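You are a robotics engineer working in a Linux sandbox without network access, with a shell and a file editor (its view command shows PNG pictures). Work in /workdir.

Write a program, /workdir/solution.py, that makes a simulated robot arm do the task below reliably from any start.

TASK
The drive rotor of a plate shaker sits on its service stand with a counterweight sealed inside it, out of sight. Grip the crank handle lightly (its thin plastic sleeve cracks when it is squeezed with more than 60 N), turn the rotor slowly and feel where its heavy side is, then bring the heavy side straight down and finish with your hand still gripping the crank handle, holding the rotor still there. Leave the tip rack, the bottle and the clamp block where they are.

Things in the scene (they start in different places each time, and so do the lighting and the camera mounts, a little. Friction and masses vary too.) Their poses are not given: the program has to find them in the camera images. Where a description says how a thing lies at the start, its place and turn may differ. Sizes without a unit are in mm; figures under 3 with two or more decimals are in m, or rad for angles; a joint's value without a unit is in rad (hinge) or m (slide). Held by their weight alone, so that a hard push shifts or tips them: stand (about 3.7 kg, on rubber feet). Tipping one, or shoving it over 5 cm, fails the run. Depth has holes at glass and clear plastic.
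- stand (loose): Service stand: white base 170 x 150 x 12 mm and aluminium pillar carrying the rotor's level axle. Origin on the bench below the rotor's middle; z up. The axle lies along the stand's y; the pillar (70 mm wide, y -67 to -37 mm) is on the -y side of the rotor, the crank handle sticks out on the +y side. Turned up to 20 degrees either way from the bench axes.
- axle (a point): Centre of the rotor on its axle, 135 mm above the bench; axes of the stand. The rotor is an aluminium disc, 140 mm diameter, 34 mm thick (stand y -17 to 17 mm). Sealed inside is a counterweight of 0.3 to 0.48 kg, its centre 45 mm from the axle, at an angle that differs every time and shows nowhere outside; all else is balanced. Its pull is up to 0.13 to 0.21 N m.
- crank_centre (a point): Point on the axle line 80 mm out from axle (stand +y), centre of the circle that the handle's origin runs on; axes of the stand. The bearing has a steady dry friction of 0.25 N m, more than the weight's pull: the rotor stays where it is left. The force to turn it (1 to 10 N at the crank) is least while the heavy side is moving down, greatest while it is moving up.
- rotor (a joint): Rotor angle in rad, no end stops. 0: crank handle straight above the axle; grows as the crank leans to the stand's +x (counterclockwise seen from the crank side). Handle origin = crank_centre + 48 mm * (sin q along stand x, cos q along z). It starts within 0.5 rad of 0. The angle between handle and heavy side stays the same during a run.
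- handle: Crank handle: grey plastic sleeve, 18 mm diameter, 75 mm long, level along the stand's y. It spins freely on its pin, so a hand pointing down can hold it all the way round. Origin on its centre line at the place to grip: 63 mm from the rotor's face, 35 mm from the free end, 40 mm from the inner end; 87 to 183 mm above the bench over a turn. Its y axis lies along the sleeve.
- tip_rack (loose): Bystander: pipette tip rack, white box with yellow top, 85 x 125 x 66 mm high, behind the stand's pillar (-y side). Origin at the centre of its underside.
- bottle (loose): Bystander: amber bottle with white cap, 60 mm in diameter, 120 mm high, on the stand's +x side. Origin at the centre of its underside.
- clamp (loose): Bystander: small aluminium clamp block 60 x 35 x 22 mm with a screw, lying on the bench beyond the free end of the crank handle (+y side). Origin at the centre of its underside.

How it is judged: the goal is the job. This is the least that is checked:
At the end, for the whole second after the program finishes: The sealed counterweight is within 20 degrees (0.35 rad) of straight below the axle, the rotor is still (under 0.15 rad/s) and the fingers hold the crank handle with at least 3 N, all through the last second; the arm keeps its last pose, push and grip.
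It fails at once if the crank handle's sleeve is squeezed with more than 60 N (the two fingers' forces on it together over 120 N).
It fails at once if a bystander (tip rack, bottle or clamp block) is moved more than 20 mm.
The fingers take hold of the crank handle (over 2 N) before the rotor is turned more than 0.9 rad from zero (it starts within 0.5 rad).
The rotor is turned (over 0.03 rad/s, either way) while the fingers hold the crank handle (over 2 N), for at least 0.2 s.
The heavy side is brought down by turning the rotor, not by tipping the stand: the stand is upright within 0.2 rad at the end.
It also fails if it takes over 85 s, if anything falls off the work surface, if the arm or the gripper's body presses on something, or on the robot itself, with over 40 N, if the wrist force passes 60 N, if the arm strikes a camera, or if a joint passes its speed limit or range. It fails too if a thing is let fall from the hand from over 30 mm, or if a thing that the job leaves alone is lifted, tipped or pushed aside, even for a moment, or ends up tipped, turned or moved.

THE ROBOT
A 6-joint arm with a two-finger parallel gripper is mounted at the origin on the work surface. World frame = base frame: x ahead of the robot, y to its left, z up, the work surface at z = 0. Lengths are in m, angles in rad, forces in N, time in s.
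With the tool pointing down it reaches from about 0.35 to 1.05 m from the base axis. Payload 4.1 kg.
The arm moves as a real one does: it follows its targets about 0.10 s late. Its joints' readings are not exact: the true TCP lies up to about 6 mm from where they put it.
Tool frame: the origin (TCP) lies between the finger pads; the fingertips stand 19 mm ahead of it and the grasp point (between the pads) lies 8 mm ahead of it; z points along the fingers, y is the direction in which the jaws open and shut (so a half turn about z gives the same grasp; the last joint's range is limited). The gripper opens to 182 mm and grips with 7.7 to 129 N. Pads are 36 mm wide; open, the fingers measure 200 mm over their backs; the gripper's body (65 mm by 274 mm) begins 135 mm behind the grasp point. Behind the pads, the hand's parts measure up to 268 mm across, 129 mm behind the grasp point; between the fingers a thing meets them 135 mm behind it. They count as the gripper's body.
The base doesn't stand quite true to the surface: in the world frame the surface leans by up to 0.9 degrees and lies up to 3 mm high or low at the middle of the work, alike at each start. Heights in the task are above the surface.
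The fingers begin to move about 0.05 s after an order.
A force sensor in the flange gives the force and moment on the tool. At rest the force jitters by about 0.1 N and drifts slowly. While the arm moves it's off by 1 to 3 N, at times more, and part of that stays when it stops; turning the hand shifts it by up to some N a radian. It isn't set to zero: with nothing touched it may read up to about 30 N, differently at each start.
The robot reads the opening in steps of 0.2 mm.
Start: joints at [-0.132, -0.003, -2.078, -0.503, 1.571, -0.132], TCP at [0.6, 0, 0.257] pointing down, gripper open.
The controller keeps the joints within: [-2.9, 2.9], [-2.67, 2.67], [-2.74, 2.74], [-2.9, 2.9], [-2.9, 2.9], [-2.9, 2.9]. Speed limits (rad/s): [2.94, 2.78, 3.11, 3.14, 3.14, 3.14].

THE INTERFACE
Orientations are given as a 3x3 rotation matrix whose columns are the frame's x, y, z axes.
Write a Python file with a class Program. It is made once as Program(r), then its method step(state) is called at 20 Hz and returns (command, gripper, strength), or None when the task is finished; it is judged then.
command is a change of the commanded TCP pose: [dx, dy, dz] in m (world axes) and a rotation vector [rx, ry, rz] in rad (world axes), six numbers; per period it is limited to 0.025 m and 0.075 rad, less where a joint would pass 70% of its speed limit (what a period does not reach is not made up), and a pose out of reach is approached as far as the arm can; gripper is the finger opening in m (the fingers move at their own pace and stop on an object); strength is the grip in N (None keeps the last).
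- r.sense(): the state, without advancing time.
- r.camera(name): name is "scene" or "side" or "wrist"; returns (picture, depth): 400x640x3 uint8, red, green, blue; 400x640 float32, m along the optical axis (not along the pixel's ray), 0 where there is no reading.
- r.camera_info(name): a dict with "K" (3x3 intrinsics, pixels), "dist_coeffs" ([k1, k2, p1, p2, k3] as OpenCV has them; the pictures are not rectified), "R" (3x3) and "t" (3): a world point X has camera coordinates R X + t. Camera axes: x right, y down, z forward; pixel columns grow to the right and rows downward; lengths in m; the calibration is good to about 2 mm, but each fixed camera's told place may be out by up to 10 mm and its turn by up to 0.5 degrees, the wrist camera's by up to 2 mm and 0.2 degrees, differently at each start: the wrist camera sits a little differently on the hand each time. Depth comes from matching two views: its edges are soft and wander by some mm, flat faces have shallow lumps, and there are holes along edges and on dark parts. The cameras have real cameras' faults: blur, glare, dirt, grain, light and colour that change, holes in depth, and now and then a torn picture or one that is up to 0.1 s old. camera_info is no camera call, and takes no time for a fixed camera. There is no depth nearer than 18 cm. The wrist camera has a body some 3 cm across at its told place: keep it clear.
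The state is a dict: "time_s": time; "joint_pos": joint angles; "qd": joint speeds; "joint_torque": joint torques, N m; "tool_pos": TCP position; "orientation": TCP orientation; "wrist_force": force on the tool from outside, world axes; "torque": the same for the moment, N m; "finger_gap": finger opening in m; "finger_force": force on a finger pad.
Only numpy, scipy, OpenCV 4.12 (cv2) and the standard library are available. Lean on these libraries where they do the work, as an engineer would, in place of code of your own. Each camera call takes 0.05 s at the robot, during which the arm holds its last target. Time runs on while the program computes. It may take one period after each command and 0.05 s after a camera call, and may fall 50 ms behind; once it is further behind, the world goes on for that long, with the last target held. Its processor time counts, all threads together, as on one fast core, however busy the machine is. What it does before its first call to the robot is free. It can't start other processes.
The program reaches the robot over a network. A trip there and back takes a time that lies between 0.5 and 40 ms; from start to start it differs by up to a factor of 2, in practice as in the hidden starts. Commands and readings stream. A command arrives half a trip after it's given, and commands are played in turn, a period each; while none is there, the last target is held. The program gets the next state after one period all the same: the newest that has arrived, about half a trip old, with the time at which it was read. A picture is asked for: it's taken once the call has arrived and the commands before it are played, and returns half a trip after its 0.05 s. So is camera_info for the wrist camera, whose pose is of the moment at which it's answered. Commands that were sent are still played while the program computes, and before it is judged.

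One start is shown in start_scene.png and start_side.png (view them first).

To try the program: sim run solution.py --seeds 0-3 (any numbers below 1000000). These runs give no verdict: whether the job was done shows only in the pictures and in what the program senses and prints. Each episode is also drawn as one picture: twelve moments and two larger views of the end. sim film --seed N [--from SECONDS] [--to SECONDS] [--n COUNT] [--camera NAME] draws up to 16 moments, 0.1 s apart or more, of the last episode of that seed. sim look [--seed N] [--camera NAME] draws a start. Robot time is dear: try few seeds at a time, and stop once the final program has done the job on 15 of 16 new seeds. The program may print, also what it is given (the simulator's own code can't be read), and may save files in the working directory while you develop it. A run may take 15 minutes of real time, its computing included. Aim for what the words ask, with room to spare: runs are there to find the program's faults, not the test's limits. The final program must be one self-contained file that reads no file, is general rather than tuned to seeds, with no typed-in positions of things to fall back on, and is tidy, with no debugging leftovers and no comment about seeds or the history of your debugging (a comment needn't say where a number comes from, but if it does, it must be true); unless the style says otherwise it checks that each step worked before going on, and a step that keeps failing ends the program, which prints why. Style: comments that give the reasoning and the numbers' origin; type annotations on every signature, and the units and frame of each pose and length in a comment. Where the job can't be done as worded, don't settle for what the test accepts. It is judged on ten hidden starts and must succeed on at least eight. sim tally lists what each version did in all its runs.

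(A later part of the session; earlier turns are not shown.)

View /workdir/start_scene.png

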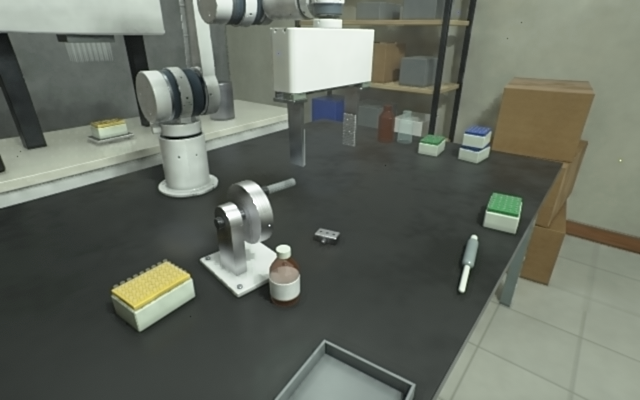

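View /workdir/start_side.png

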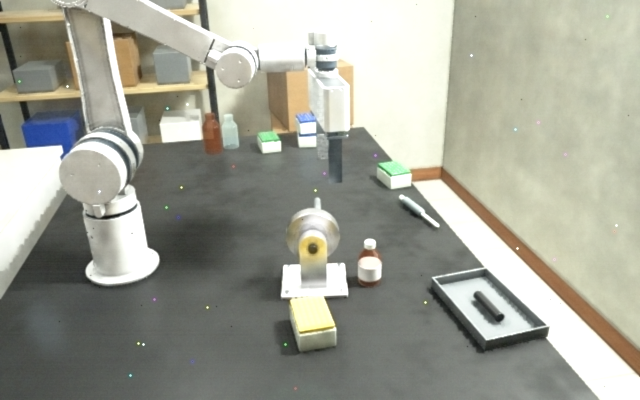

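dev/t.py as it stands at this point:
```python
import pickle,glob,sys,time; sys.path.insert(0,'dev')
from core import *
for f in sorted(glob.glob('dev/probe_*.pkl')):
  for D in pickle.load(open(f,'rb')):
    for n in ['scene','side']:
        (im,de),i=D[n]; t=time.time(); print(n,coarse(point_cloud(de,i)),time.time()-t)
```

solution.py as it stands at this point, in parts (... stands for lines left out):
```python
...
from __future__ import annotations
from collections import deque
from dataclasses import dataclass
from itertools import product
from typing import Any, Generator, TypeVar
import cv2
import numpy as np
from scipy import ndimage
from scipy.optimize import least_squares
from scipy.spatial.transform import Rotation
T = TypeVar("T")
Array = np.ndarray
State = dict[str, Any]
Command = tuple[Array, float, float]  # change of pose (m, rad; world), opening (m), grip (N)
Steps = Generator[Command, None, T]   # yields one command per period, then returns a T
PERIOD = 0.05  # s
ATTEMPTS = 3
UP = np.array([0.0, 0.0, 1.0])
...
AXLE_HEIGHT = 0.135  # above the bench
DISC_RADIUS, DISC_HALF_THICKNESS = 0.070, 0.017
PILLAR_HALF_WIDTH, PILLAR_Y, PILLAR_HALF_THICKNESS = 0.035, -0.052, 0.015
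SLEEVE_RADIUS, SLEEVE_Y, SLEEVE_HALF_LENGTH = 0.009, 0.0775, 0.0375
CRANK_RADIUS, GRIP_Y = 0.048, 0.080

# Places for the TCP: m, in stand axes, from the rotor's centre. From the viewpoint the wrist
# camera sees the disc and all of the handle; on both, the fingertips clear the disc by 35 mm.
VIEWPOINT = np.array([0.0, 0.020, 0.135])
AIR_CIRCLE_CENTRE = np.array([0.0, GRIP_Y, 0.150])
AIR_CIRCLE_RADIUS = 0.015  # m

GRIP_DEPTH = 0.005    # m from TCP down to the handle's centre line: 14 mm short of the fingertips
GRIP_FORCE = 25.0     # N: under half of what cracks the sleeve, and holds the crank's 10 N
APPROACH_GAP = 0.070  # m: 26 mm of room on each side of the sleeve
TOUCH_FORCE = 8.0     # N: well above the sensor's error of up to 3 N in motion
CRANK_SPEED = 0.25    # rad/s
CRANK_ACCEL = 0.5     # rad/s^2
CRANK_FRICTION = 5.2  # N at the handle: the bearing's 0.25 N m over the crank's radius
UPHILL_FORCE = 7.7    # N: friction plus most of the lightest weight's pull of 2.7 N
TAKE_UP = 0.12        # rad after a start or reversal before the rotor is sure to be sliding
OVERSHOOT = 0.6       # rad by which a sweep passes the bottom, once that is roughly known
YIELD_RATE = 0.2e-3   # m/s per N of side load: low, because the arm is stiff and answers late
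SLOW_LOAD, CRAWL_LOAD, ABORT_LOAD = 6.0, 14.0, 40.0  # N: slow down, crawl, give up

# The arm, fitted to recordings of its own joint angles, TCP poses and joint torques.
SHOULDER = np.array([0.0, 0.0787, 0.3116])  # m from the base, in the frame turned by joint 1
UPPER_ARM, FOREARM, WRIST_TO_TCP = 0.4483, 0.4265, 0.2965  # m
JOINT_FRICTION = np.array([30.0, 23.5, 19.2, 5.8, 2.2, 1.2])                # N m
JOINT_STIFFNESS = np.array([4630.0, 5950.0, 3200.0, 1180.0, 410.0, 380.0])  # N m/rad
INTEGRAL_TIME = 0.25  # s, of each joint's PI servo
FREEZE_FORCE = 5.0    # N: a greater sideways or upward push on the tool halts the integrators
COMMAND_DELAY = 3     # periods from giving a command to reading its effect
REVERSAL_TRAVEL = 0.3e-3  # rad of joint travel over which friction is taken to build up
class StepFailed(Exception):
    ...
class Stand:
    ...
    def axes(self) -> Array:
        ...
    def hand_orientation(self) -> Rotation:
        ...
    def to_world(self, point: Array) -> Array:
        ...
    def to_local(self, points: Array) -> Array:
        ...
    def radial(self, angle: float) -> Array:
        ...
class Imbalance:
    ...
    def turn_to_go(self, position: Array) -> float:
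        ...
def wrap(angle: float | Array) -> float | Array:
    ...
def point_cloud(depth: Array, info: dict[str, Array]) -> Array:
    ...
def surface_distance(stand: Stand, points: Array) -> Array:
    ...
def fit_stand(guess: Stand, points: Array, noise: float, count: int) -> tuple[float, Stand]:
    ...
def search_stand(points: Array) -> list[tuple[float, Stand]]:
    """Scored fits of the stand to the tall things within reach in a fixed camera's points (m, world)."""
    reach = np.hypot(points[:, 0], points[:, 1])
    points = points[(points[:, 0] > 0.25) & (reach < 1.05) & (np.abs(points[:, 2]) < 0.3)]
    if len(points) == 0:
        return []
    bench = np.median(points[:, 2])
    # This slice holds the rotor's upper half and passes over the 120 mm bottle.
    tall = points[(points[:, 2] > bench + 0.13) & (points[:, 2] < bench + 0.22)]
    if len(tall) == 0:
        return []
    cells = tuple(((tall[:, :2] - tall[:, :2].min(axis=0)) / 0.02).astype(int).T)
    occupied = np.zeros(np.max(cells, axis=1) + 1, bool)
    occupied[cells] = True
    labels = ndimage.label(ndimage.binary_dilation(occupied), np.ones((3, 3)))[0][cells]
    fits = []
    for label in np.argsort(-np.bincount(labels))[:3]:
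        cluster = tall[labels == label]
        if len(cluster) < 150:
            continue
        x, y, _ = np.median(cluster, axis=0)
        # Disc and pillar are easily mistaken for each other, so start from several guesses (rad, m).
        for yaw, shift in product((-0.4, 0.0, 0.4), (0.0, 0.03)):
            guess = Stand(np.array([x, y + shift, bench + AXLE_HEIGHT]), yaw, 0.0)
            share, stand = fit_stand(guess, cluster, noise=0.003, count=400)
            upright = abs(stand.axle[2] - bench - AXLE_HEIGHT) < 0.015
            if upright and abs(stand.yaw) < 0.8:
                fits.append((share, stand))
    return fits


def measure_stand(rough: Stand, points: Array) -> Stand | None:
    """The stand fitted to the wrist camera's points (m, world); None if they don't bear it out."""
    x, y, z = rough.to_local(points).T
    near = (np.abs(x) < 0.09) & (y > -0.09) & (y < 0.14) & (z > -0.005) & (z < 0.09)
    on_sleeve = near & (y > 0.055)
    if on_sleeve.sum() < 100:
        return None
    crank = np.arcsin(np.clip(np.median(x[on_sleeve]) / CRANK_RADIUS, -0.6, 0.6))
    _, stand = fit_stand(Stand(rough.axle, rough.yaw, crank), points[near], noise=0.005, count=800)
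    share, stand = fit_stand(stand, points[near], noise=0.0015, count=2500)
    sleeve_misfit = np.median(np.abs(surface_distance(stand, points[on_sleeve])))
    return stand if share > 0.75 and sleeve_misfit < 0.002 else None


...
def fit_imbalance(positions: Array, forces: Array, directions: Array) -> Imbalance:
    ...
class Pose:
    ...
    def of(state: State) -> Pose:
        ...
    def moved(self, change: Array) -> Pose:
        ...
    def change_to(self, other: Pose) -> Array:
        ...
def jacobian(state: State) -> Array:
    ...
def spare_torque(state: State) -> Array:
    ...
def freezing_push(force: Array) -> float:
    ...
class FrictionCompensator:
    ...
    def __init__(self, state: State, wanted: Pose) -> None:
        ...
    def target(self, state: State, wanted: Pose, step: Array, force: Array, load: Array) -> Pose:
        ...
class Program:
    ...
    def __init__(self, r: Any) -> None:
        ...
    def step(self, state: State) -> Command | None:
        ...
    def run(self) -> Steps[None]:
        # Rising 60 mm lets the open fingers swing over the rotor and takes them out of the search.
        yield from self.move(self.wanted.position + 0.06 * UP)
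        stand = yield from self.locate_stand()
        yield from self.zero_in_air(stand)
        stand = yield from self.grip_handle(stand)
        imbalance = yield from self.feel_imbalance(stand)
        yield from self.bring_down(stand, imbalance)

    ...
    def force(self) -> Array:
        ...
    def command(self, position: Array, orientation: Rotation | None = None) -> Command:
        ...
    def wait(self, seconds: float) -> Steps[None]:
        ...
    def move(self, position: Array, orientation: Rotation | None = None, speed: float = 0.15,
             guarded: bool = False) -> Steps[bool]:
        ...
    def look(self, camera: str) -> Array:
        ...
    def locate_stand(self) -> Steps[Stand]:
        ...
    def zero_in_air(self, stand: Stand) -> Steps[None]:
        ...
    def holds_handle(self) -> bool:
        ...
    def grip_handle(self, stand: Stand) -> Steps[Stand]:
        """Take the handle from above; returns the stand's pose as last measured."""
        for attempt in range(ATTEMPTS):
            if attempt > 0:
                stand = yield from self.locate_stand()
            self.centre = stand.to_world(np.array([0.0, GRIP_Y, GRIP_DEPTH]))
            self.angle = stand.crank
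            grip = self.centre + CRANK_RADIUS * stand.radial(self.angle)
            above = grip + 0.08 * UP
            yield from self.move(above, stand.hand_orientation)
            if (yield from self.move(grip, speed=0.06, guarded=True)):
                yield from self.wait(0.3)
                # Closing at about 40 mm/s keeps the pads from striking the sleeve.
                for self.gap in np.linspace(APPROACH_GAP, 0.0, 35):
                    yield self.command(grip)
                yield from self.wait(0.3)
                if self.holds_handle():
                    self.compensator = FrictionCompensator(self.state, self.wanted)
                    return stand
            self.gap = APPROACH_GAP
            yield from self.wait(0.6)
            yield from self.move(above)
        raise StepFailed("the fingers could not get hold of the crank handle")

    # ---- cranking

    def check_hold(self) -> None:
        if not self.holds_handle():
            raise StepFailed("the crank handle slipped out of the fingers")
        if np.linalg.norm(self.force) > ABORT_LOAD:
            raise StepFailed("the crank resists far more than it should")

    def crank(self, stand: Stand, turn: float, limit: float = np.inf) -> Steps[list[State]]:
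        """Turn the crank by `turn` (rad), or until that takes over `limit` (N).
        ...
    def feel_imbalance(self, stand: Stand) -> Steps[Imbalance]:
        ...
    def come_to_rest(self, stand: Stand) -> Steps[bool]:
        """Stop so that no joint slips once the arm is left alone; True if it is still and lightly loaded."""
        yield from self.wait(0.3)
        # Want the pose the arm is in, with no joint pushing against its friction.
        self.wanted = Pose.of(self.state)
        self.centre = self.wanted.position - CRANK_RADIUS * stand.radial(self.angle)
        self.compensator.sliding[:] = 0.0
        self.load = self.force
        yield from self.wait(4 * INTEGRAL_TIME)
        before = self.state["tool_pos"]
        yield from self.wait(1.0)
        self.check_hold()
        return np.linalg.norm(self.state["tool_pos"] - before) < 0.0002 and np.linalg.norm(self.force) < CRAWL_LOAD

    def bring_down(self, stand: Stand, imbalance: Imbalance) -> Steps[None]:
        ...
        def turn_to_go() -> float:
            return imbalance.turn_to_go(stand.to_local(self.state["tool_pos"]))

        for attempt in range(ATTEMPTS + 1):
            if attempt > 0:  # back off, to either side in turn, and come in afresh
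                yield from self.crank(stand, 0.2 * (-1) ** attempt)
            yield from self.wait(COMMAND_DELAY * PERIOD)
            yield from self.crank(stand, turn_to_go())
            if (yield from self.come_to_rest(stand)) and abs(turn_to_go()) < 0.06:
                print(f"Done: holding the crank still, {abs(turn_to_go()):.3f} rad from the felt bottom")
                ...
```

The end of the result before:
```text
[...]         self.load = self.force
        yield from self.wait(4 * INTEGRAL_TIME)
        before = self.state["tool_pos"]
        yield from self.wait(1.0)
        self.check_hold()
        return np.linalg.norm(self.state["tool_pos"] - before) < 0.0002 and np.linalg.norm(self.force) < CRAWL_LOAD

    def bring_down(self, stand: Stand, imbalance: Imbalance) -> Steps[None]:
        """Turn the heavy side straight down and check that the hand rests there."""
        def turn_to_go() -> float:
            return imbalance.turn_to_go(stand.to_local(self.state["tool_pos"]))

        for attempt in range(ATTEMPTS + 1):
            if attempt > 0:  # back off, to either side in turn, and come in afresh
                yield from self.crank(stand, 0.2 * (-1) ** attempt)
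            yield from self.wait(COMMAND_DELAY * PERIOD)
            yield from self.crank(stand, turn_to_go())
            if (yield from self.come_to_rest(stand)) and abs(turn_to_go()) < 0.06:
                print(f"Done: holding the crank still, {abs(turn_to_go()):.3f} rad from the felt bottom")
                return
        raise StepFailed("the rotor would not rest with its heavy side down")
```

```bash
cd /workdir; python3 - <<'E'
s=open('/workdir/solution.py').read()
def rep(a,b):
    global s
    assert s.count(a)==1,a
    s=s.replace(a,b)
rep("""# camera sees the disc and all of the handle; on both, the fingertips clear the disc by 35 mm.""",
"""# camera sees the disc and all of the handle. There, and on the circle in the air, the
# fingertips stay over 40 mm higher than the disc.""")
rep("""                for self.gap in np.linspace(APPROACH_GAP, 0.0, 35):
""","""                for gap in np.linspace(APPROACH_GAP, 0.0, 35):
                    self.gap = float(gap)
""")
rep("# N: slow down, crawl, give up\n","""# N: slow down, crawl, give up
END_TOLERANCE = 0.06  # rad: leaves most of the allowed 0.35 rad for the error in feeling
END_LOAD = 14.0       # N: the most that the hand may be left pushing with
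END_DRIFT = 0.0002    # m of TCP travel in a second that still counts as rest
""")
rep("< 0.0002 and np.linalg.norm(self.force) < CRAWL_LOAD","< END_DRIFT and np.linalg.norm(self.force) < END_LOAD")
rep("abs(turn_to_go()) < 0.06:","abs(turn_to_go()) < END_TOLERANCE:")
rep('''print(f"Done: holding the crank still, {abs(turn_to_go()):.3f} rad from the felt bottom")''',
'''print(f"Done: holding the crank still with a grip of {self.state['finger_force']:.0f} N, "
                      f"{abs(turn_to_go()):.3f} rad from the felt bottom")''')
rep("""        yield from self.wait(4 * INTEGRAL_TIME)
""","""        yield from self.wait(4 * INTEGRAL_TIME)  # lets the integrators settle, if they run
""")
rep("""            yield from self.wait(COMMAND_DELAY * PERIOD)
""","""            yield from self.wait(COMMAND_DELAY * PERIOD)  # lets the readings catch up
""")
rep("""    def check_hold(self) -> None:
""","""    def check_hold(self) -> None:
        \"\"\"End the program if the handle is lost or overloaded.\"\"\"
""")
rep("""        # Rising 60 mm""","""        \"\"\"The steps of the job, in order; each raises StepFailed if it cannot be done.\"\"\"
        # Rising 60 mm""")
rep("""            above = grip + 0.08 * UP
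""","""            above = grip + 0.08 * UP  # m: fingertips over the disc's top, wherever the crank starts
""")
rep("            upright = abs(","            # The right height (m), and a turn (rad) with ample room beyond the described 20 degrees.\n            level = abs(")
rep("if upright and abs","if level and abs")
rep("""    near = (np.abs(x)""","""    # A box (m, stand axes) round the rotor's upper half; only the sleeve reaches beyond y = 55 mm.
    near = (np.abs(x)""")
rep("""    points = points[(points[:, 0] > 0.25)""","""    # Leave out the robot's base, what is out of reach, and the floor (m).
    points = points[(points[:, 0] > 0.25)""")
rep("""    cells = tuple(""","""    # Group the points into things on a grid of 20 mm, and try the three largest.
    cells = tuple(""")
open('/workdir/solution.py','w').write(s)
E
sim run solution.py --seeds 100-107
```

```text
seed 100: ran (44.33 s, 0.55 s of it while the program computed)
  peaks (forces smoothed over 0.04 s; joint_speed as a share of its limit): {'wrist_N': 15.28, 'joint_speed': 0.31}
  printed:
    Felt a pull of 4.07 N and friction of 5.64 N (misfit 0.30 N): heavy side down at 3.10 rad
    Done: holding the crank still with a grip of 25 N, 0.009 rad from the felt bottom
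seed 101: ran (41.79 s, 0.47 s of it while the program computed)
  peaks (forces smoothed over 0.04 s; joint_speed as a share of its limit): {'wrist_N': 10.12, 'joint_speed': 0.36}
  printed:
    Felt a pull of 3.87 N and friction of 5.56 N (misfit 0.29 N): heavy side down at -2.50 rad
    Done: holding the crank still with a grip of 25 N, 0.002 rad from the felt bottom
seed 102: ran (45.16 s, 0.55 s of it while the program computed)
  peaks (forces smoothed over 0.04 s; joint_speed as a share of its limit): {'wrist_N': 12.96, 'joint_speed': 0.37}
  printed:
    Felt a pull of 3.75 N and friction of 5.58 N (misfit 0.33 N): heavy side down at -1.71 rad
    Done: holding the crank still with a grip of 25 N, 0.007 rad from the felt bottom
seed 103: ran (36.87 s, 0.44 s of it while the program computed)
  peaks (forces smoothed over 0.04 s; joint_speed as a share of its limit): {'wrist_N': 16.78, 'joint_speed': 0.42}
  printed:
    Felt a pull of 4.13 N and friction of 5.61 N (misfit 0.32 N): heavy side down at -1.26 rad
    Done: holding the crank still with a grip of 25 N, 0.007 rad from the felt bottom
seed 104: ran (41.93 s, 0.31 s of it while the program computed)
  peaks (forces smoothed over 0.04 s; joint_speed as a share of its limit): {'wrist_N': 12.18, 'joint_speed': 0.35}
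  printed:
    Felt a pull of 4.05 N and friction of 5.60 N (misfit 0.30 N): heavy side down at -2.13 rad
    Done: holding the crank still with a grip of 25 N, 0.006 rad from the felt bottom
seed 105: ran (46.98 s, 0.3 s of it while the program computed)
  peaks (forces smoothed over 0.04 s; joint_speed as a share of its limit): {'wrist_N': 15.82, 'joint_speed': 0.31}
  printed:
    Felt a pull of 3.76 N and friction of 5.63 N (misfit 0.32 N): heavy side down at -3.11 rad
    Done: holding the crank still with a grip of 25 N, 0.005 rad from the felt bottom
seed 106: ran (49.34 s, 0.5 s of it while the program computed)
  peaks (forces smoothed over 0.04 s; joint_speed as a share of its limit): {'wrist_N': 13.29, 'joint_speed': 0.43}
  printed:
    Felt a pull of 3.48 N and friction of 5.54 N (misfit 0.33 N): heavy side down at -2.66 rad
    Done: holding the crank still with a grip of 25 N, 0.010 rad from the felt bottom
seed 107: ran (44.53 s, 0.46 s of it while the program computed)
  peaks (forces smoothed over 0.04 s; joint_speed as a share of its limit): {'wrist_N': 12.87, 'joint_speed': 0.32}
  printed:
    Felt a pull of 2.91 N and friction of 5.58 N (misfit 0.31 N): heavy side down at -2.36 rad
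    Done: holding the crank still with a grip of 25 N, 0.001 rad from the felt bottom
seed 100 drawn, picture: /workdir/pics/film_22_100.png
seed 101 drawn, picture: /workdir/pics/film_22_101.png
seed 102 drawn, picture: /workdir/pics/film_22_102.png
seed 103 drawn, picture: /workdir/pics/film_22_103.png
seed 104 drawn, picture: /workdir/pics/film_22_104.png
seed 105 drawn, picture: /workdir/pics/film_22_105.png
seed 106 drawn, picture: /workdir/pics/film_22_106.png
seed 107 drawn, picture: /workdir/pics/film_22_107.png
8 run
```

```bash
cd /workdir; sim run solution.py --seeds 108-115
```

View /workdir/pics/film_22_100.png

```text
seed 108: ran (39.18 s, 0.36 s of it while the program computed)
  peaks (forces smoothed over 0.04 s; joint_speed as a share of its limit): {'wrist_N': 11.81, 'joint_speed': 0.31}
  printed:
    Felt a pull of 4.06 N and friction of 5.64 N (misfit 0.32 N): heavy side down at -1.95 rad
    Done: holding the crank still with a grip of 25 N, 0.008 rad from the felt bottom
seed 109: ran (44.64 s, 0.38 s of it while the program computed)
  peaks (forces smoothed over 0.04 s; joint_speed as a share of its limit): {'wrist_N': 13.66, 'joint_speed': 0.35}
  printed:
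    Felt a pull of 3.47 N and friction of 5.58 N (misfit 0.31 N): heavy side down at -1.52 rad
    Done: holding the crank still with a grip of 25 N, 0.010 rad from the felt bottom
seed 110: ran (46.98 s, 0.5 s of it while the program computed)
  peaks (forces smoothed over 0.04 s; joint_speed as a share of its limit): {'wrist_N': 13.99, 'joint_speed': 0.32}
  printed:
    Felt a pull of 3.79 N and friction of 5.57 N (misfit 0.33 N): heavy side down at 2.23 rad
    Done: holding the crank still with a grip of 25 N, 0.007 rad from the felt bottom
seed 111: ran (47.75 s, 0.42 s of it while the program computed)
  peaks (forces smoothed over 0.04 s; joint_speed as a share of its limit): {'wrist_N': 13.61, 'joint_speed': 0.35}
  printed:
    Felt a pull of 4.04 N and friction of 5.55 N (misfit 0.33 N): heavy side down at 2.68 rad
    Done: holding the crank still with a grip of 25 N, 0.007 rad from the felt bottom
seed 112: ran (9.55 s, 1.7 s of it while the program computed)
  peaks (forces smoothed over 0.04 s; joint_speed as a share of its limit): {'wrist_N': 2.71, 'joint_speed': 0.35}
  printed:
    Stopped at 8.2 s: the cameras gave no trustworthy pose for the stand and its handle
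seed 113: ran (41.6 s, 0.38 s of it while the program computed)
  peaks (forces smoothed over 0.04 s; joint_speed as a share of its limit): {'wrist_N': 15.27, 'joint_speed': 0.4}
  printed:
    Felt a pull of 3.03 N and friction of 5.56 N (misfit 0.29 N): heavy side down at 1.88 rad
    Done: holding the crank still with a grip of 25 N, 0.012 rad from the felt bottom
seed 114: ran (41.48 s, 0.57 s of it while the program computed)
  peaks (forces smoothed over 0.04 s; joint_speed as a share of its limit): {'wrist_N': 11.8, 'joint_speed': 0.35}
  printed:
    Felt a pull of 4.32 N and friction of 5.58 N (misfit 0.31 N): heavy side down at -1.33 rad
    Done: holding the crank still with a grip of 25 N, 0.009 rad from the felt bottom
seed 115: ran (40.53 s, 0.47 s of it while the program computed)
  peaks (forces smoothed over 0.04 s; joint_speed as a share of its limit): {'wrist_N': 12.14, 'joint_speed': 0.36}
  printed:
    Felt a pull of 4.32 N and friction of 5.56 N (misfit 0.32 N): heavy side down at 1.62 rad
    Done: holding the crank still with a grip of 25 N, 0.008 rad from the felt bottom
seed 108 drawn, picture: /workdir/pics/film_30_108.png
seed 109 drawn, picture: /workdir/pics/film_30_109.png
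seed 110 drawn, picture: /workdir/pics/film_30_110.png
seed 111 drawn, picture: /workdir/pics/film_30_111.png
seed 112 drawn, picture: /workdir/pics/film_30_112.png
seed 113 drawn, picture: /workdir/pics/film_30_113.png
seed 114 drawn, picture: /workdir/pics/film_30_114.png
seed 115 drawn, picture: /workdir/pics/film_30_115.png
8 run
```

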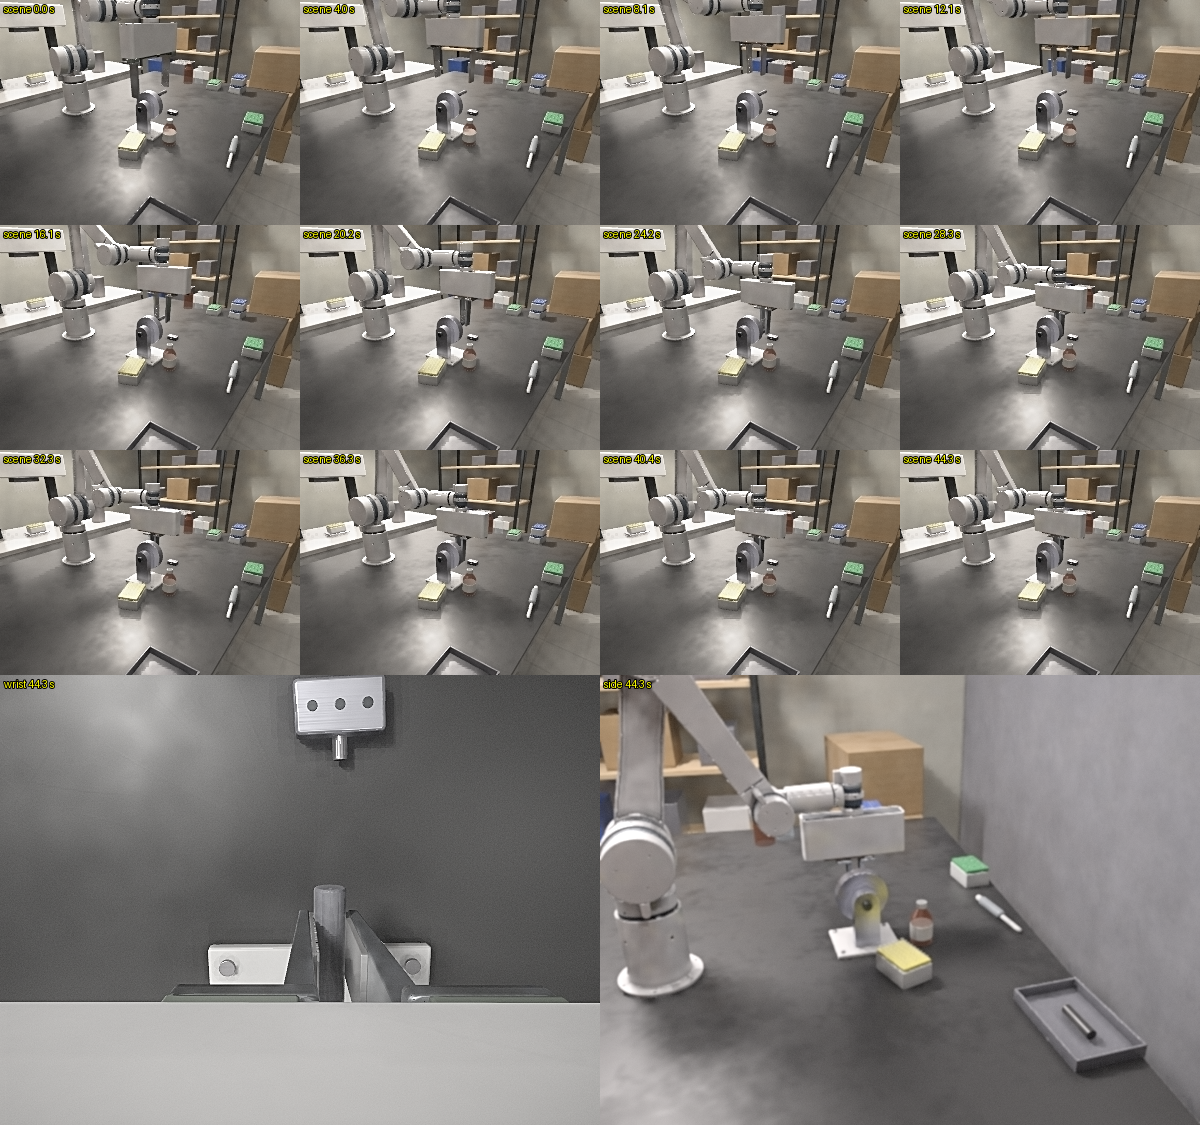

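```bash
cd /workdir; (cat solution.py; cat <<'E'

import pickle
_P=Program
class Program(_P):
    pics=[]
    def look(s,c):
        im,d=s.robot.camera(c); i=s.robot.camera_info(c); s.pics.append((c,im,d,i)); return point_cloud(d,i)
    def run(s):
        yield from s.move(s.wanted.position + 0.06 * UP)
        try: print((yield from s.locate_stand()))
        finally: pickle.dump(s.pics,open('dev/pics112.pkl','wb'))
E
) > dev/look112.py; sim run dev/look112.py --seeds 112; cat > dev/c.py <<'E'
import sys,pickle; sys.path.insert(0,'.')
import solution as S, numpy as np, cv2
P=pickle.load(open('dev/pics112.pkl','rb')); fits=[]
for c,im,d,i in P[:9]:
    X=S.point_cloud(d,i)
    if c!='wrist':
        f=S.search_stand(X); fits+=f; print(c,max(f,key=lambda f:f[0],default=None)); rough=max(fits,key=lambda f:f[0])[1]
    else:
        x,y,z=rough.to_local(X).T; near=(abs(x)<.09)&(y>-.09)&(y<.14)&(z>-.005)&(z<.09); on=near&(y>.055)
        cr=np.arcsin(np.clip(np.median(x[on])/.048,-.6,.6)); _,st=S.fit_stand(S.Stand(rough.axle,rough.yaw,cr),X[near],.005,800); sh,st=S.fit_stand(st,X[near],.0015,2500)
        print(on.sum(),sh,np.median(abs(S.surface_distance(st,X[on]))),st)
rows=[]
for c,im,d,i in P[:3]:
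    lo,hi=(.25,.55) if c=='wrist' else (.5,1.8); m=cv2.applyColorMap(np.clip((d-lo)/(hi-lo)*255,0,255).astype('u1'),cv2.COLORMAP_TURBO); m[d==0]=0; rows.append(np.vstack([im[...,::-1],m]))
cv2.imwrite('dev/v.png',np.hstack(rows))
E
python3 dev/c.py
```

View /workdir/dev/v.png

```text
seed 112: ran (3.86 s, 0.66 s of it while the program computed)
  peaks (forces smoothed over 0.04 s; joint_speed as a share of its limit): {'wrist_N': 2.61, 'joint_speed': 0.15}
  printed:
    Stopped at 2.5 s: the cameras gave no trustworthy pose for the stand and its handle
seed 112 drawn, picture: /workdir/pics/film_31_112.png
1 run
scene (0.6924137931034483, Stand(axle=array([ 0.61311552, -0.03340216,  0.12805663]), yaw=np.float64(0.46550114761692635), crank=np.float64(0.34472341758470526)))
side (0.5903141361256544, Stand(axle=array([ 0.59749293, -0.04055982,  0.1288453 ]), yaw=np.float64(0.5305465737829008), crank=np.float64(-0.389437163588366)))
scene (0.6878453038674033, Stand(axle=array([ 0.61446342, -0.03280128,  0.12924385]), yaw=np.float64(0.4653001130542081), crank=np.float64(0.42880957114078355)))
side (0.604551920341394, Stand(axle=array([ 0.59553025, -0.04410392,  0.12538689]), yaw=np.float64(0.45404211079791806), crank=np.float64(-0.44120574917540556)))
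scene (0.6804979253112033, Stand(axle=array([ 0.61239795, -0.03453186,  0.12849033]), yaw=np.float64(0.4513684141205922), crank=np.float64(0.4022004070216085)))
side (0.5798525798525799, Stand(axle=array([ 0.56049373, -0.04481073,  0.12974074]), yaw=np.float64(-0.18314315669142037), crank=np.float64(-0.5195289764849955)))
```

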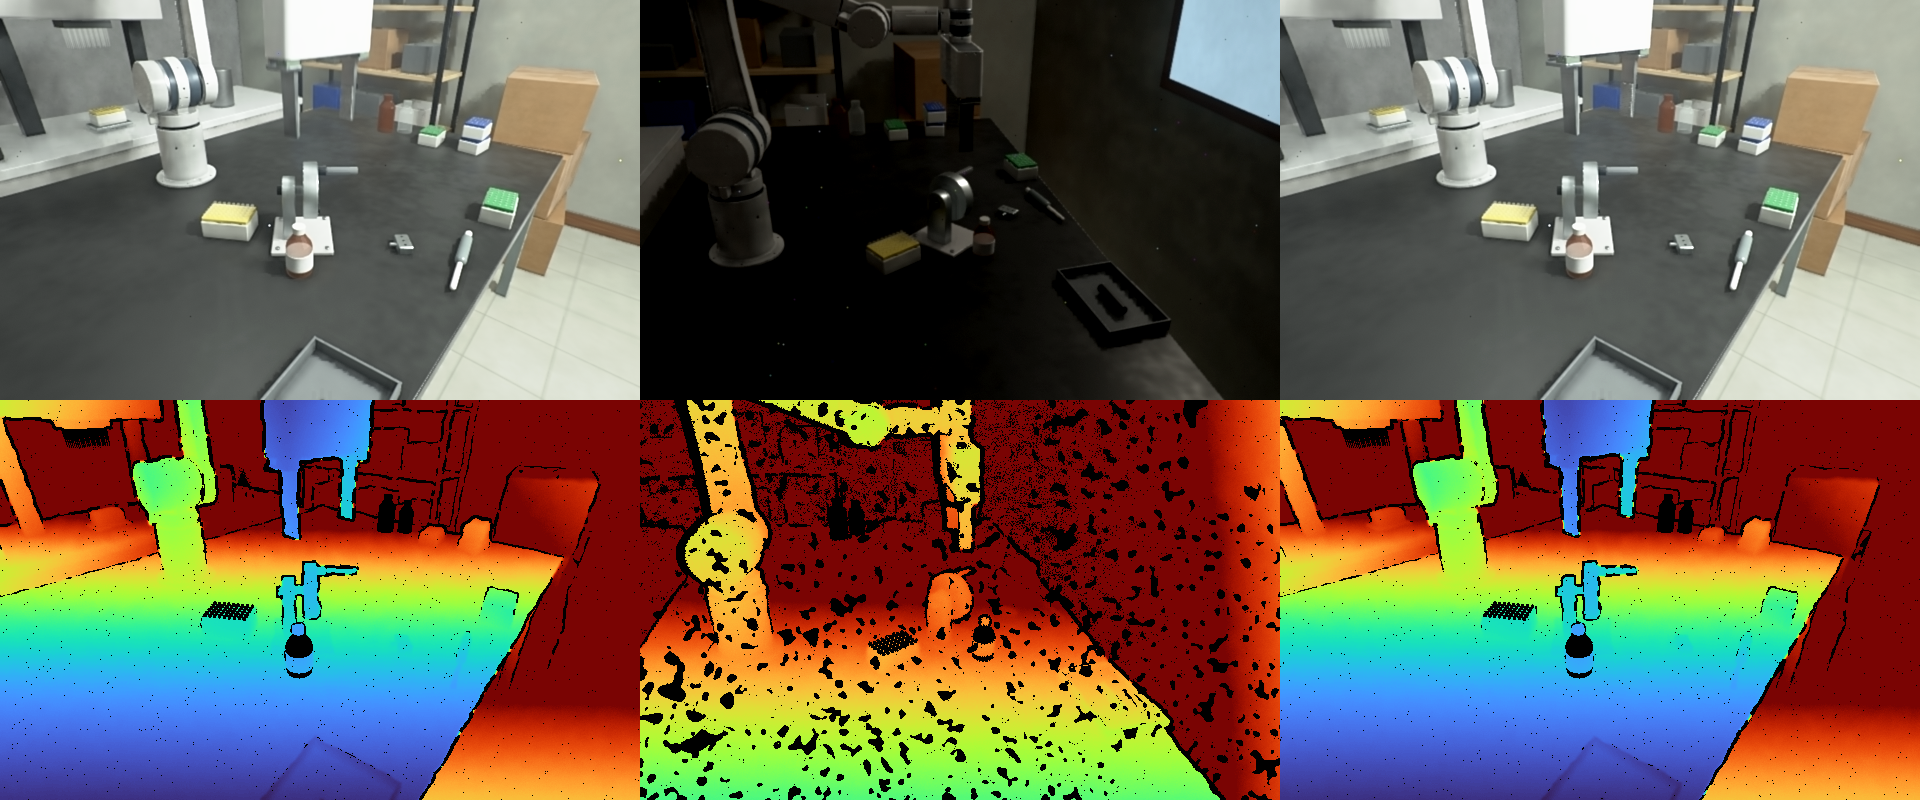

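```bash
cd /workdir; python3 - <<'E'
s=open('/workdir/solution.py').read()
def rep(a,b):
    global s
    assert s.count(a)==1,a
    s=s.replace(a,b)
i=s.index("        # Disc and pillar are easily"); j=s.index("                fits.append")
s=s[:i]+'''        # Disc and pillar are easily mistaken for each other, so start from several turns (rad)
        # and places along the axle (m). The stand was seen turned well over 20 degrees from the
        # robot's axes, so the guesses reach much further than that.
        for yaw, shift in product(np.linspace(-1.2, 1.2, 7), (0.0, 0.03)):
            guess = Stand(np.array([x - shift * np.sin(yaw), y + shift * np.cos(yaw), bench + AXLE_HEIGHT]), yaw, 0.0)
            share, stand = fit_stand(guess, cluster, noise=0.003, count=400)
            if abs(stand.axle[2] - bench - AXLE_HEIGHT) < 0.015 and abs(stand.yaw) < np.pi / 2:
'''+s[j:]
open('/workdir/solution.py','w').write(s)
E
cat > dev/c.py <<'E'
import sys,pickle,glob,time; sys.path.insert(0,'.')
import solution as S, numpy as np
P=[(c,d,i) for c,im,d,i in pickle.load(open('dev/pics112.pkl','rb'))]
for f in glob.glob('dev/probe_*.pkl'):
    for D in pickle.load(open(f,'rb')): P+=[(n,D[n][0][1],D[n][1]) for n in('scene','side')]
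for c,d,i in P:
    t=time.time(); f=sorted(S.search_stand(S.point_cloud(d,i)),key=lambda f:-f[0]); b=f[0]
    same=[x for x in f if abs(x[1].yaw-b[1].yaw)<.1 and np.linalg.norm(x[1].axle-b[1].axle)<.01]
    print(c,'%.2f'%b[0],b[1].axle.round(3),'yaw %.2f'%b[1].yaw,'hits',len(same),'runner-up %.2f'%max([x[0] for x in f if not any(x is y for y in same)],default=0),'%.2fs'%(time.time()-t))
E
python3 dev/c.py
```

```text
scene 0.96 [ 0.581 -0.019  0.131] yaw -0.85 hits 2 runner-up 0.69 0.22s
side 0.90 [ 0.582 -0.018  0.134] yaw -0.85 hits 4 runner-up 0.77 0.23s
scene 0.97 [ 0.581 -0.019  0.131] yaw -0.84 hits 3 runner-up 0.69 0.20s
side 0.92 [ 0.584 -0.02   0.133] yaw -0.88 hits 3 runner-up 0.75 0.22s
scene 0.96 [ 0.591 -0.011  0.131] yaw -0.86 hits 2 runner-up 0.96 0.22s
side 0.91 [ 0.583 -0.02   0.133] yaw -0.85 hits 4 runner-up 0.80 0.19s
scene 0.96 [ 0.477 -0.058  0.134] yaw 0.03 hits 4 runner-up 0.62 0.22s
side 0.91 [ 0.486 -0.057  0.132] yaw 0.03 hits 6 runner-up 0.59 0.22s
scene 0.96 [ 0.478 -0.058  0.132] yaw 0.02 hits 3 runner-up 0.81 0.21s
side 0.92 [ 0.487 -0.056  0.134] yaw 0.06 hits 4 runner-up 0.81 0.23s
scene 0.94 [ 0.437 -0.151  0.144] yaw -0.42 hits 3 runner-up 0.64 0.20s
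side 0.97 [ 0.438 -0.148  0.128] yaw -0.45 hits 4 runner-up 0.81 0.17s
scene 0.95 [ 0.436 -0.151  0.144] yaw -0.43 hits 2 runner-up 0.72 0.21s
side 0.95 [ 0.437 -0.148  0.129] yaw -0.43 hits 3 runner-up 0.80 0.19s
```

```bash
cd /workdir; (cat solution.py; cat <<'E'

_P=Program
class Program(_P):
    n=0
    def look(s,c):
        s.n+=1; return super().look(c)
    def run(s):
        yield from s.move(s.wanted.position + 0.06 * UP)
        st=yield from s.locate_stand()
        print('R',st.axle.round(3),'yaw %.2f q %.2f j6 %.2f looks %d'%(st.yaw,st.crank,s.state['joint_pos'][5],s.n))
E
) > dev/lookonly.py; sim run dev/lookonly.py --seeds 200-219 | grep -E 'ran|stopped|R \[|Stopped' | paste - - | sed 's/s of it while the program computed//'
```

```text
seed 200: ran (5.6 s, 0.65 )	    R [ 0.439 -0.03   0.128] yaw -0.04 q -0.33 j6 -1.77 looks 4
seed 201: ran (5.18 s, 0.69 )	    R [ 0.664 -0.09   0.127] yaw -0.32 q -0.38 j6 -1.45 looks 4
seed 202: ran (5.59 s, 0.62 )	    R [ 0.528 -0.128  0.127] yaw -0.01 q -0.32 j6 -1.92 looks 4
seed 203: ran (5.57 s, 0.74 )	    R [ 0.619 -0.118  0.127] yaw -0.11 q -0.00 j6 -1.77 looks 4
seed 204: ran (5.67 s, 0.69 )	    R [0.534 0.075 0.128] yaw -0.02 q 0.02 j6 -1.51 looks 4
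seed 205: ran (5.14 s, 0.59 )	    R [ 0.495 -0.092  0.129] yaw -0.30 q -0.05 j6 -1.57 looks 4
seed 206: ran (5.24 s, 0.64 )	    R [0.594 0.    0.129] yaw -0.27 q 0.30 j6 -1.38 looks 4
seed 207: ran (5.39 s, 0.63 )	    R [ 0.484 -0.1    0.129] yaw -0.17 q -0.46 j6 -1.73 looks 4
seed 208: ran (6.01 s, 0.54 )	    R [0.46  0.128 0.131] yaw 0.36 q 0.27 j6 -1.77 looks 4
seed 209: ran (4.84 s, 0.56 )	    R [0.43  0.017 0.13 ] yaw -0.55 q 0.26 j6 -1.15 looks 4
seed 210: ran (5.24 s, 0.52 )	    R [0.668 0.042 0.129] yaw -0.20 q 0.22 j6 -1.41 looks 4
seed 211: ran (5.53 s, 0.55 )	    R [ 0.433 -0.092  0.129] yaw -0.04 q 0.25 j6 -1.91 looks 4
seed 212: ran (5.54 s, 0.49 )	    R [ 0.502 -0.095  0.13 ] yaw 0.06 q 0.01 j6 -1.91 looks 4
seed 213: ran (5.4 s, 0.6 )	    R [0.53  0.137 0.13 ] yaw -0.11 q -0.12 j6 -1.31 looks 4
seed 214: ran (6.31 s, 0.42 )	    R [0.523 0.042 0.129] yaw 0.65 q -0.36 j6 -2.28 looks 4
seed 215: ran (5.3 s, 0.55 )	    R [ 0.487 -0.133  0.127] yaw -0.17 q 0.47 j6 -1.77 looks 4
seed 216: ran (5.18 s, 0.57 )	    R [0.546 0.002 0.127] yaw -0.27 q -0.34 j6 -1.44 looks 4
seed 217: ran (5.61 s, 0.65 )	    R [ 0.591 -0.033  0.128] yaw -0.01 q 0.28 j6 -1.71 looks 4
seed 218: ran (5.53 s, 0.55 )	    R [0.572 0.095 0.129] yaw -0.03 q -0.32 j6 -1.48 looks 4
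seed 219: ran (6.25 s, 0.53 )	    R [ 0.653 -0.126  0.129] yaw 0.51 q -0.33 j6 -2.36 looks 4
```

```bash
cd /workdir; sim run solution.py --seeds 112; sim run solution.py --seeds 214
```

```text
seed 112: ran (42.84 s, 0.49 s of it while the program computed)
  peaks (forces smoothed over 0.04 s; joint_speed as a share of its limit): {'wrist_N': 11.89, 'joint_speed': 0.34}
  printed:
    Felt a pull of 4.38 N and friction of 5.48 N (misfit 0.29 N): heavy side down at 1.82 rad
    Done: holding the crank still with a grip of 25 N, 0.008 rad from the felt bottom
seed 112 drawn, picture: /workdir/pics/film_52_112.png
1 run
seed 214: ran (42.88 s, 0.42 s of it while the program computed)
  peaks (forces smoothed over 0.04 s; joint_speed as a share of its limit): {'wrist_N': 13.62, 'joint_speed': 0.34}
  printed:
    Felt a pull of 4.05 N and friction of 5.56 N (misfit 0.33 N): heavy side down at -2.35 rad
    Done: holding the crank still with a grip of 25 N, 0.011 rad from the felt bottom
seed 214 drawn, picture: /workdir/pics/film_53_214.png
1 run
```

```bash
cd /workdir; sim run solution.py --seeds 300-307 | grep -v drawn; sim run solution.py --seeds 308-315 | grep -v drawn; sim tally
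```

View /workdir/pics/film_52_112.png

```text
seed 300: ran (44.23 s, 0.61 s of it while the program computed)
  peaks (forces smoothed over 0.04 s; joint_speed as a share of its limit): {'wrist_N': 12.42, 'joint_speed': 0.33}
  printed:
    Felt a pull of 2.71 N and friction of 5.48 N (misfit 0.31 N): heavy side down at -1.36 rad
    Done: holding the crank still with a grip of 25 N, 0.013 rad from the felt bottom
seed 301: ran (47.42 s, 0.64 s of it while the program computed)
  peaks (forces smoothed over 0.04 s; joint_speed as a share of its limit): {'wrist_N': 13.46, 'joint_speed': 0.4}
  printed:
    Felt a pull of 3.17 N and friction of 5.62 N (misfit 0.31 N): heavy side down at -2.82 rad
    Done: holding the crank still with a grip of 25 N, 0.005 rad from the felt bottom
seed 302: ran (47.67 s, 0.72 s of it while the program computed)
  peaks (forces smoothed over 0.04 s; joint_speed as a share of its limit): {'wrist_N': 13.39, 'joint_speed': 0.31}
  printed:
    Felt a pull of 4.23 N and friction of 5.59 N (misfit 0.31 N): heavy side down at 2.54 rad
    Done: holding the crank still with a grip of 25 N, 0.006 rad from the felt bottom
seed 303: ran (39.97 s, 0.63 s of it while the program computed)
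  peaks (forces smoothed over 0.04 s; joint_speed as a share of its limit): {'wrist_N': 12.53, 'joint_speed': 0.41}
  printed:
    Felt a pull of 4.30 N and friction of 5.63 N (misfit 0.32 N): heavy side down at -2.12 rad
    Done: holding the crank still with a grip of 25 N, 0.001 rad from the felt bottom
seed 304: ran (49.96 s, 0.56 s of it while the program computed)
  peaks (forces smoothed over 0.04 s; joint_speed as a share of its limit): {'wrist_N': 16.11, 'joint_speed': 0.38}
  printed:
    Felt a pull of 3.28 N and friction of 5.57 N (misfit 0.33 N): heavy side down at 2.41 rad
    Done: holding the crank still with a grip of 25 N, 0.000 rad from the felt bottom
seed 305: ran (55.33 s, 0.51 s of it while the program computed)
  peaks (forces smoothed over 0.04 s; joint_speed as a share of its limit): {'wrist_N': 15.48, 'joint_speed': 0.33}
  printed:
    Felt a pull of 2.92 N and friction of 5.55 N (misfit 0.29 N): heavy side down at 2.49 rad
    Done: holding the crank still with a grip of 25 N, 0.033 rad from the felt bottom
seed 306: ran (46.58 s, 0.57 s of it while the program computed)
  peaks (forces smoothed over 0.04 s; joint_speed as a share of its limit): {'wrist_N': 13.6, 'joint_speed': 0.4}
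  printed:
    Felt a pull of 3.03 N and friction of 5.58 N (misfit 0.32 N): heavy side down at -2.62 rad
    Done: holding the crank still with a grip of 25 N, 0.005 rad from the felt bottom
seed 307: ran (43.05 s, 0.53 s of it while the program computed)
  peaks (forces smoothed over 0.04 s; joint_speed as a share of its limit): {'wrist_N': 15.21, 'joint_speed': 0.37}
  printed:
    Felt a pull of 4.21 N and friction of 5.58 N (misfit 0.34 N): heavy side down at 2.35 rad
    Done: holding the crank still with a grip of 25 N, 0.031 rad from the felt bottom
8 run
seed 308: ran (45.03 s, 0.6 s of it while the program computed)
  peaks (forces smoothed over 0.04 s; joint_speed as a share of its limit): {'wrist_N': 13.68, 'joint_speed': 0.36}
  printed:
    Felt a pull of 4.05 N and friction of 5.58 N (misfit 0.31 N): heavy side down at 1.99 rad
    Done: holding the crank still with a grip of 25 N, 0.007 rad from the felt bottom
seed 309: ran (45.72 s, 0.6 s of it while the program computed)
  peaks (forces smoothed over 0.04 s; joint_speed as a share of its limit): {'wrist_N': 11.66, 'joint_speed': 0.4}
  printed:
    Felt a pull of 3.29 N and friction of 5.55 N (misfit 0.30 N): heavy side down at -1.82 rad
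    Done: holding the crank still with a grip of 25 N, 0.005 rad from the felt bottom
seed 310: ran (43.89 s, 0.72 s of it while the program computed)
  peaks (forces smoothed over 0.04 s; joint_speed as a share of its limit): {'wrist_N': 13.53, 'joint_speed': 0.29}
  printed:
    Felt a pull of 3.34 N and friction of 5.56 N (misfit 0.31 N): heavy side down at -1.29 rad
    Done: holding the crank still with a grip of 25 N, 0.008 rad from the felt bottom
seed 311: ran (43.08 s, 0.65 s of it while the program computed)
  peaks (forces smoothed over 0.04 s; joint_speed as a share of its limit): {'wrist_N': 12.66, 'joint_speed': 0.39}
  printed:
    Felt a pull of 3.85 N and friction of 5.56 N (misfit 0.31 N): heavy side down at 1.35 rad
    Done: holding the crank still with a grip of 25 N, 0.006 rad from the felt bottom
seed 312: ran (43.28 s, 0.53 s of it while the program computed)
  peaks (forces smoothed over 0.04 s; joint_speed as a share of its limit): {'wrist_N': 10.58, 'joint_speed': 0.36}
  printed:
    Felt a pull of 4.16 N and friction of 5.55 N (misfit 0.29 N): heavy side down at -2.84 rad
    Done: holding the crank still with a grip of 25 N, 0.004 rad from the felt bottom
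seed 313: ran (45.39 s, 0.58 s of it while the program computed)
  peaks (forces smoothed over 0.04 s; joint_speed as a share of its limit): {'wrist_N': 17.82, 'joint_speed': 0.31}
  printed:
    Felt a pull of 4.25 N and friction of 5.58 N (misfit 0.34 N): heavy side down at 2.99 rad
    Done: holding the crank still with a grip of 25 N, 0.008 rad from the felt bottom
seed 314: ran (40.58 s, 0.62 s of it while the program computed)
  peaks (forces smoothed over 0.04 s; joint_speed as a share of its limit): {'wrist_N': 12.73, 'joint_speed': 0.34}
  printed:
    Felt a pull of 4.10 N and friction of 5.57 N (misfit 0.32 N): heavy side down at 1.67 rad
    Done: holding the crank still with a grip of 25 N, 0.010 rad from the felt bottom
seed 315: ran (41.43 s, 0.59 s of it while the program computed)
  peaks (forces smoothed over 0.04 s; joint_speed as a share of its limit): {'wrist_N': 12.79, 'joint_speed': 0.3}
  printed:
    Felt a pull of 3.25 N and friction of 5.59 N (misfit 0.32 N): heavy side down at 1.60 rad
    Done: holding the crank still with a grip of 25 N, 0.010 rad from the felt bottom
8 run
version 1, dev/probe.py: 3 runs, on seeds 0-2; peak wrist force 2 N, highest fall 0 mm, largest shift of a thing to be left alone 0 mm
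version 2, dev/p1.py: 2 runs, on seeds 1-2; peak wrist force 28 N, highest fall 3 mm, largest shift of a thing to be left alone 0 mm
version 3, dev/logged.py: 2 runs, on seeds 2-3; peak wrist force 37 N, highest fall 0 mm, largest shift of a thing to be left alone 0 mm
version 4, dev/logged.py: 3 runs, on seeds 1-3; peak wrist force 27 N, highest fall 0 mm, largest shift of a thing to be left alone 0 mm
version 5, dev/logged.py: 4 runs, on seeds 4-7; peak wrist force 21 N, highest fall 0 mm, largest shift of a thing to be left alone 0 mm
version 6, solution.py: 16 runs, on seeds 100-115; peak wrist force 17 N, highest fall 0 mm, largest shift of a thing to be left alone 0 mm
version 7, dev/look112.py: 1 runs, on seeds 112; peak wrist force 3 N, highest fall 0 mm, largest shift of a thing to be left alone 0 mm
version 8, dev/lookonly.py: 20 runs, on seeds 200-219; peak wrist force 3 N, highest fall 0 mm, largest shift of a thing to be left alone 0 mm
version 9, solution.py as it stands: 18 runs, on seeds 112,214,300-315; peak wrist force 18 N, highest fall 0 mm, largest shift of a thing to be left alone 0 mm
```

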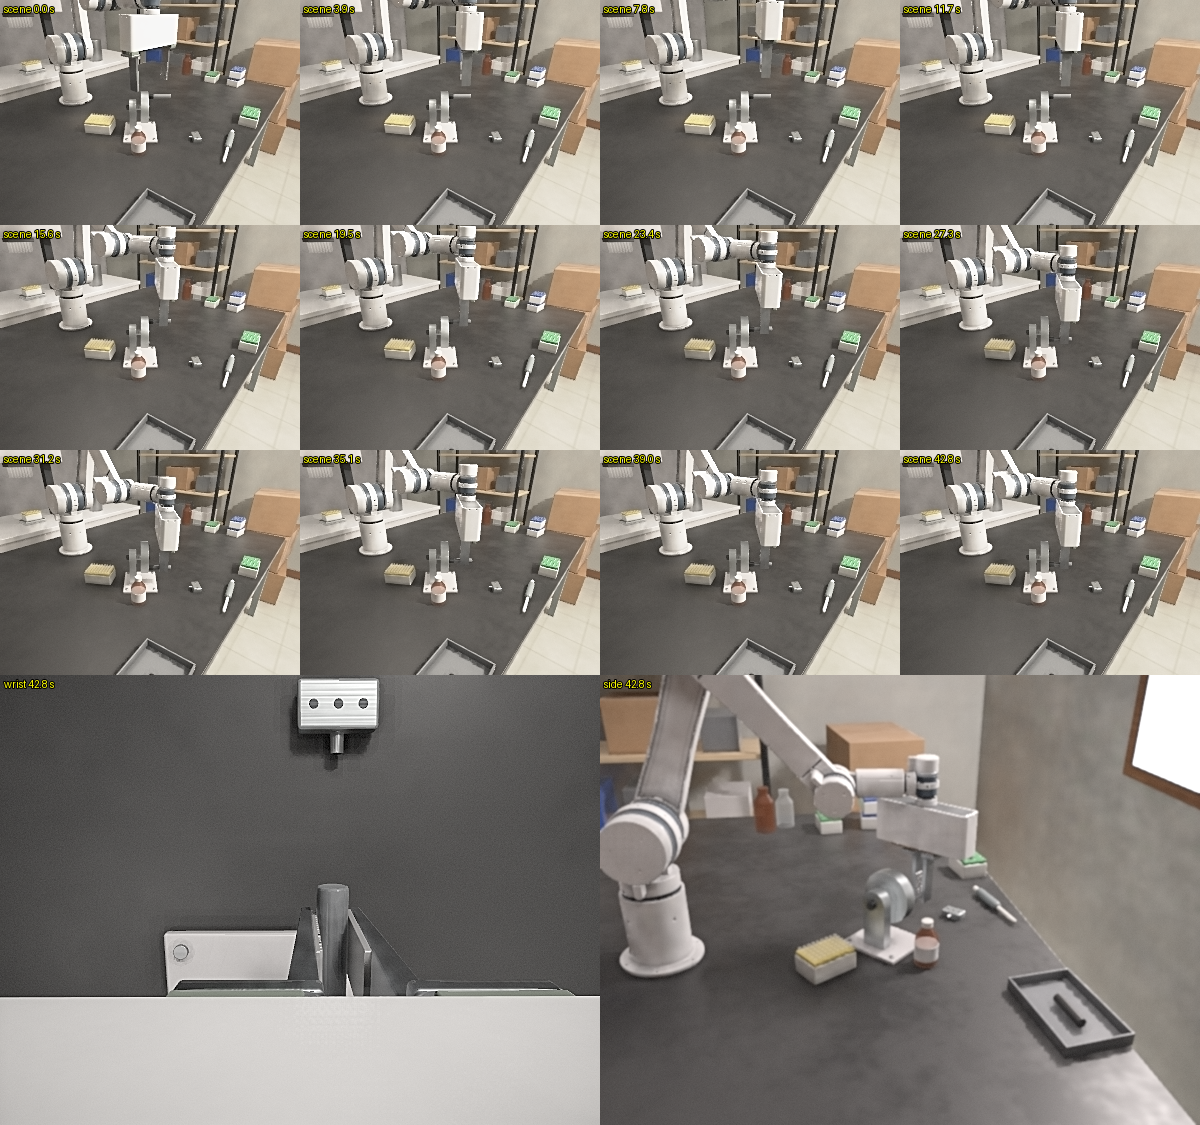

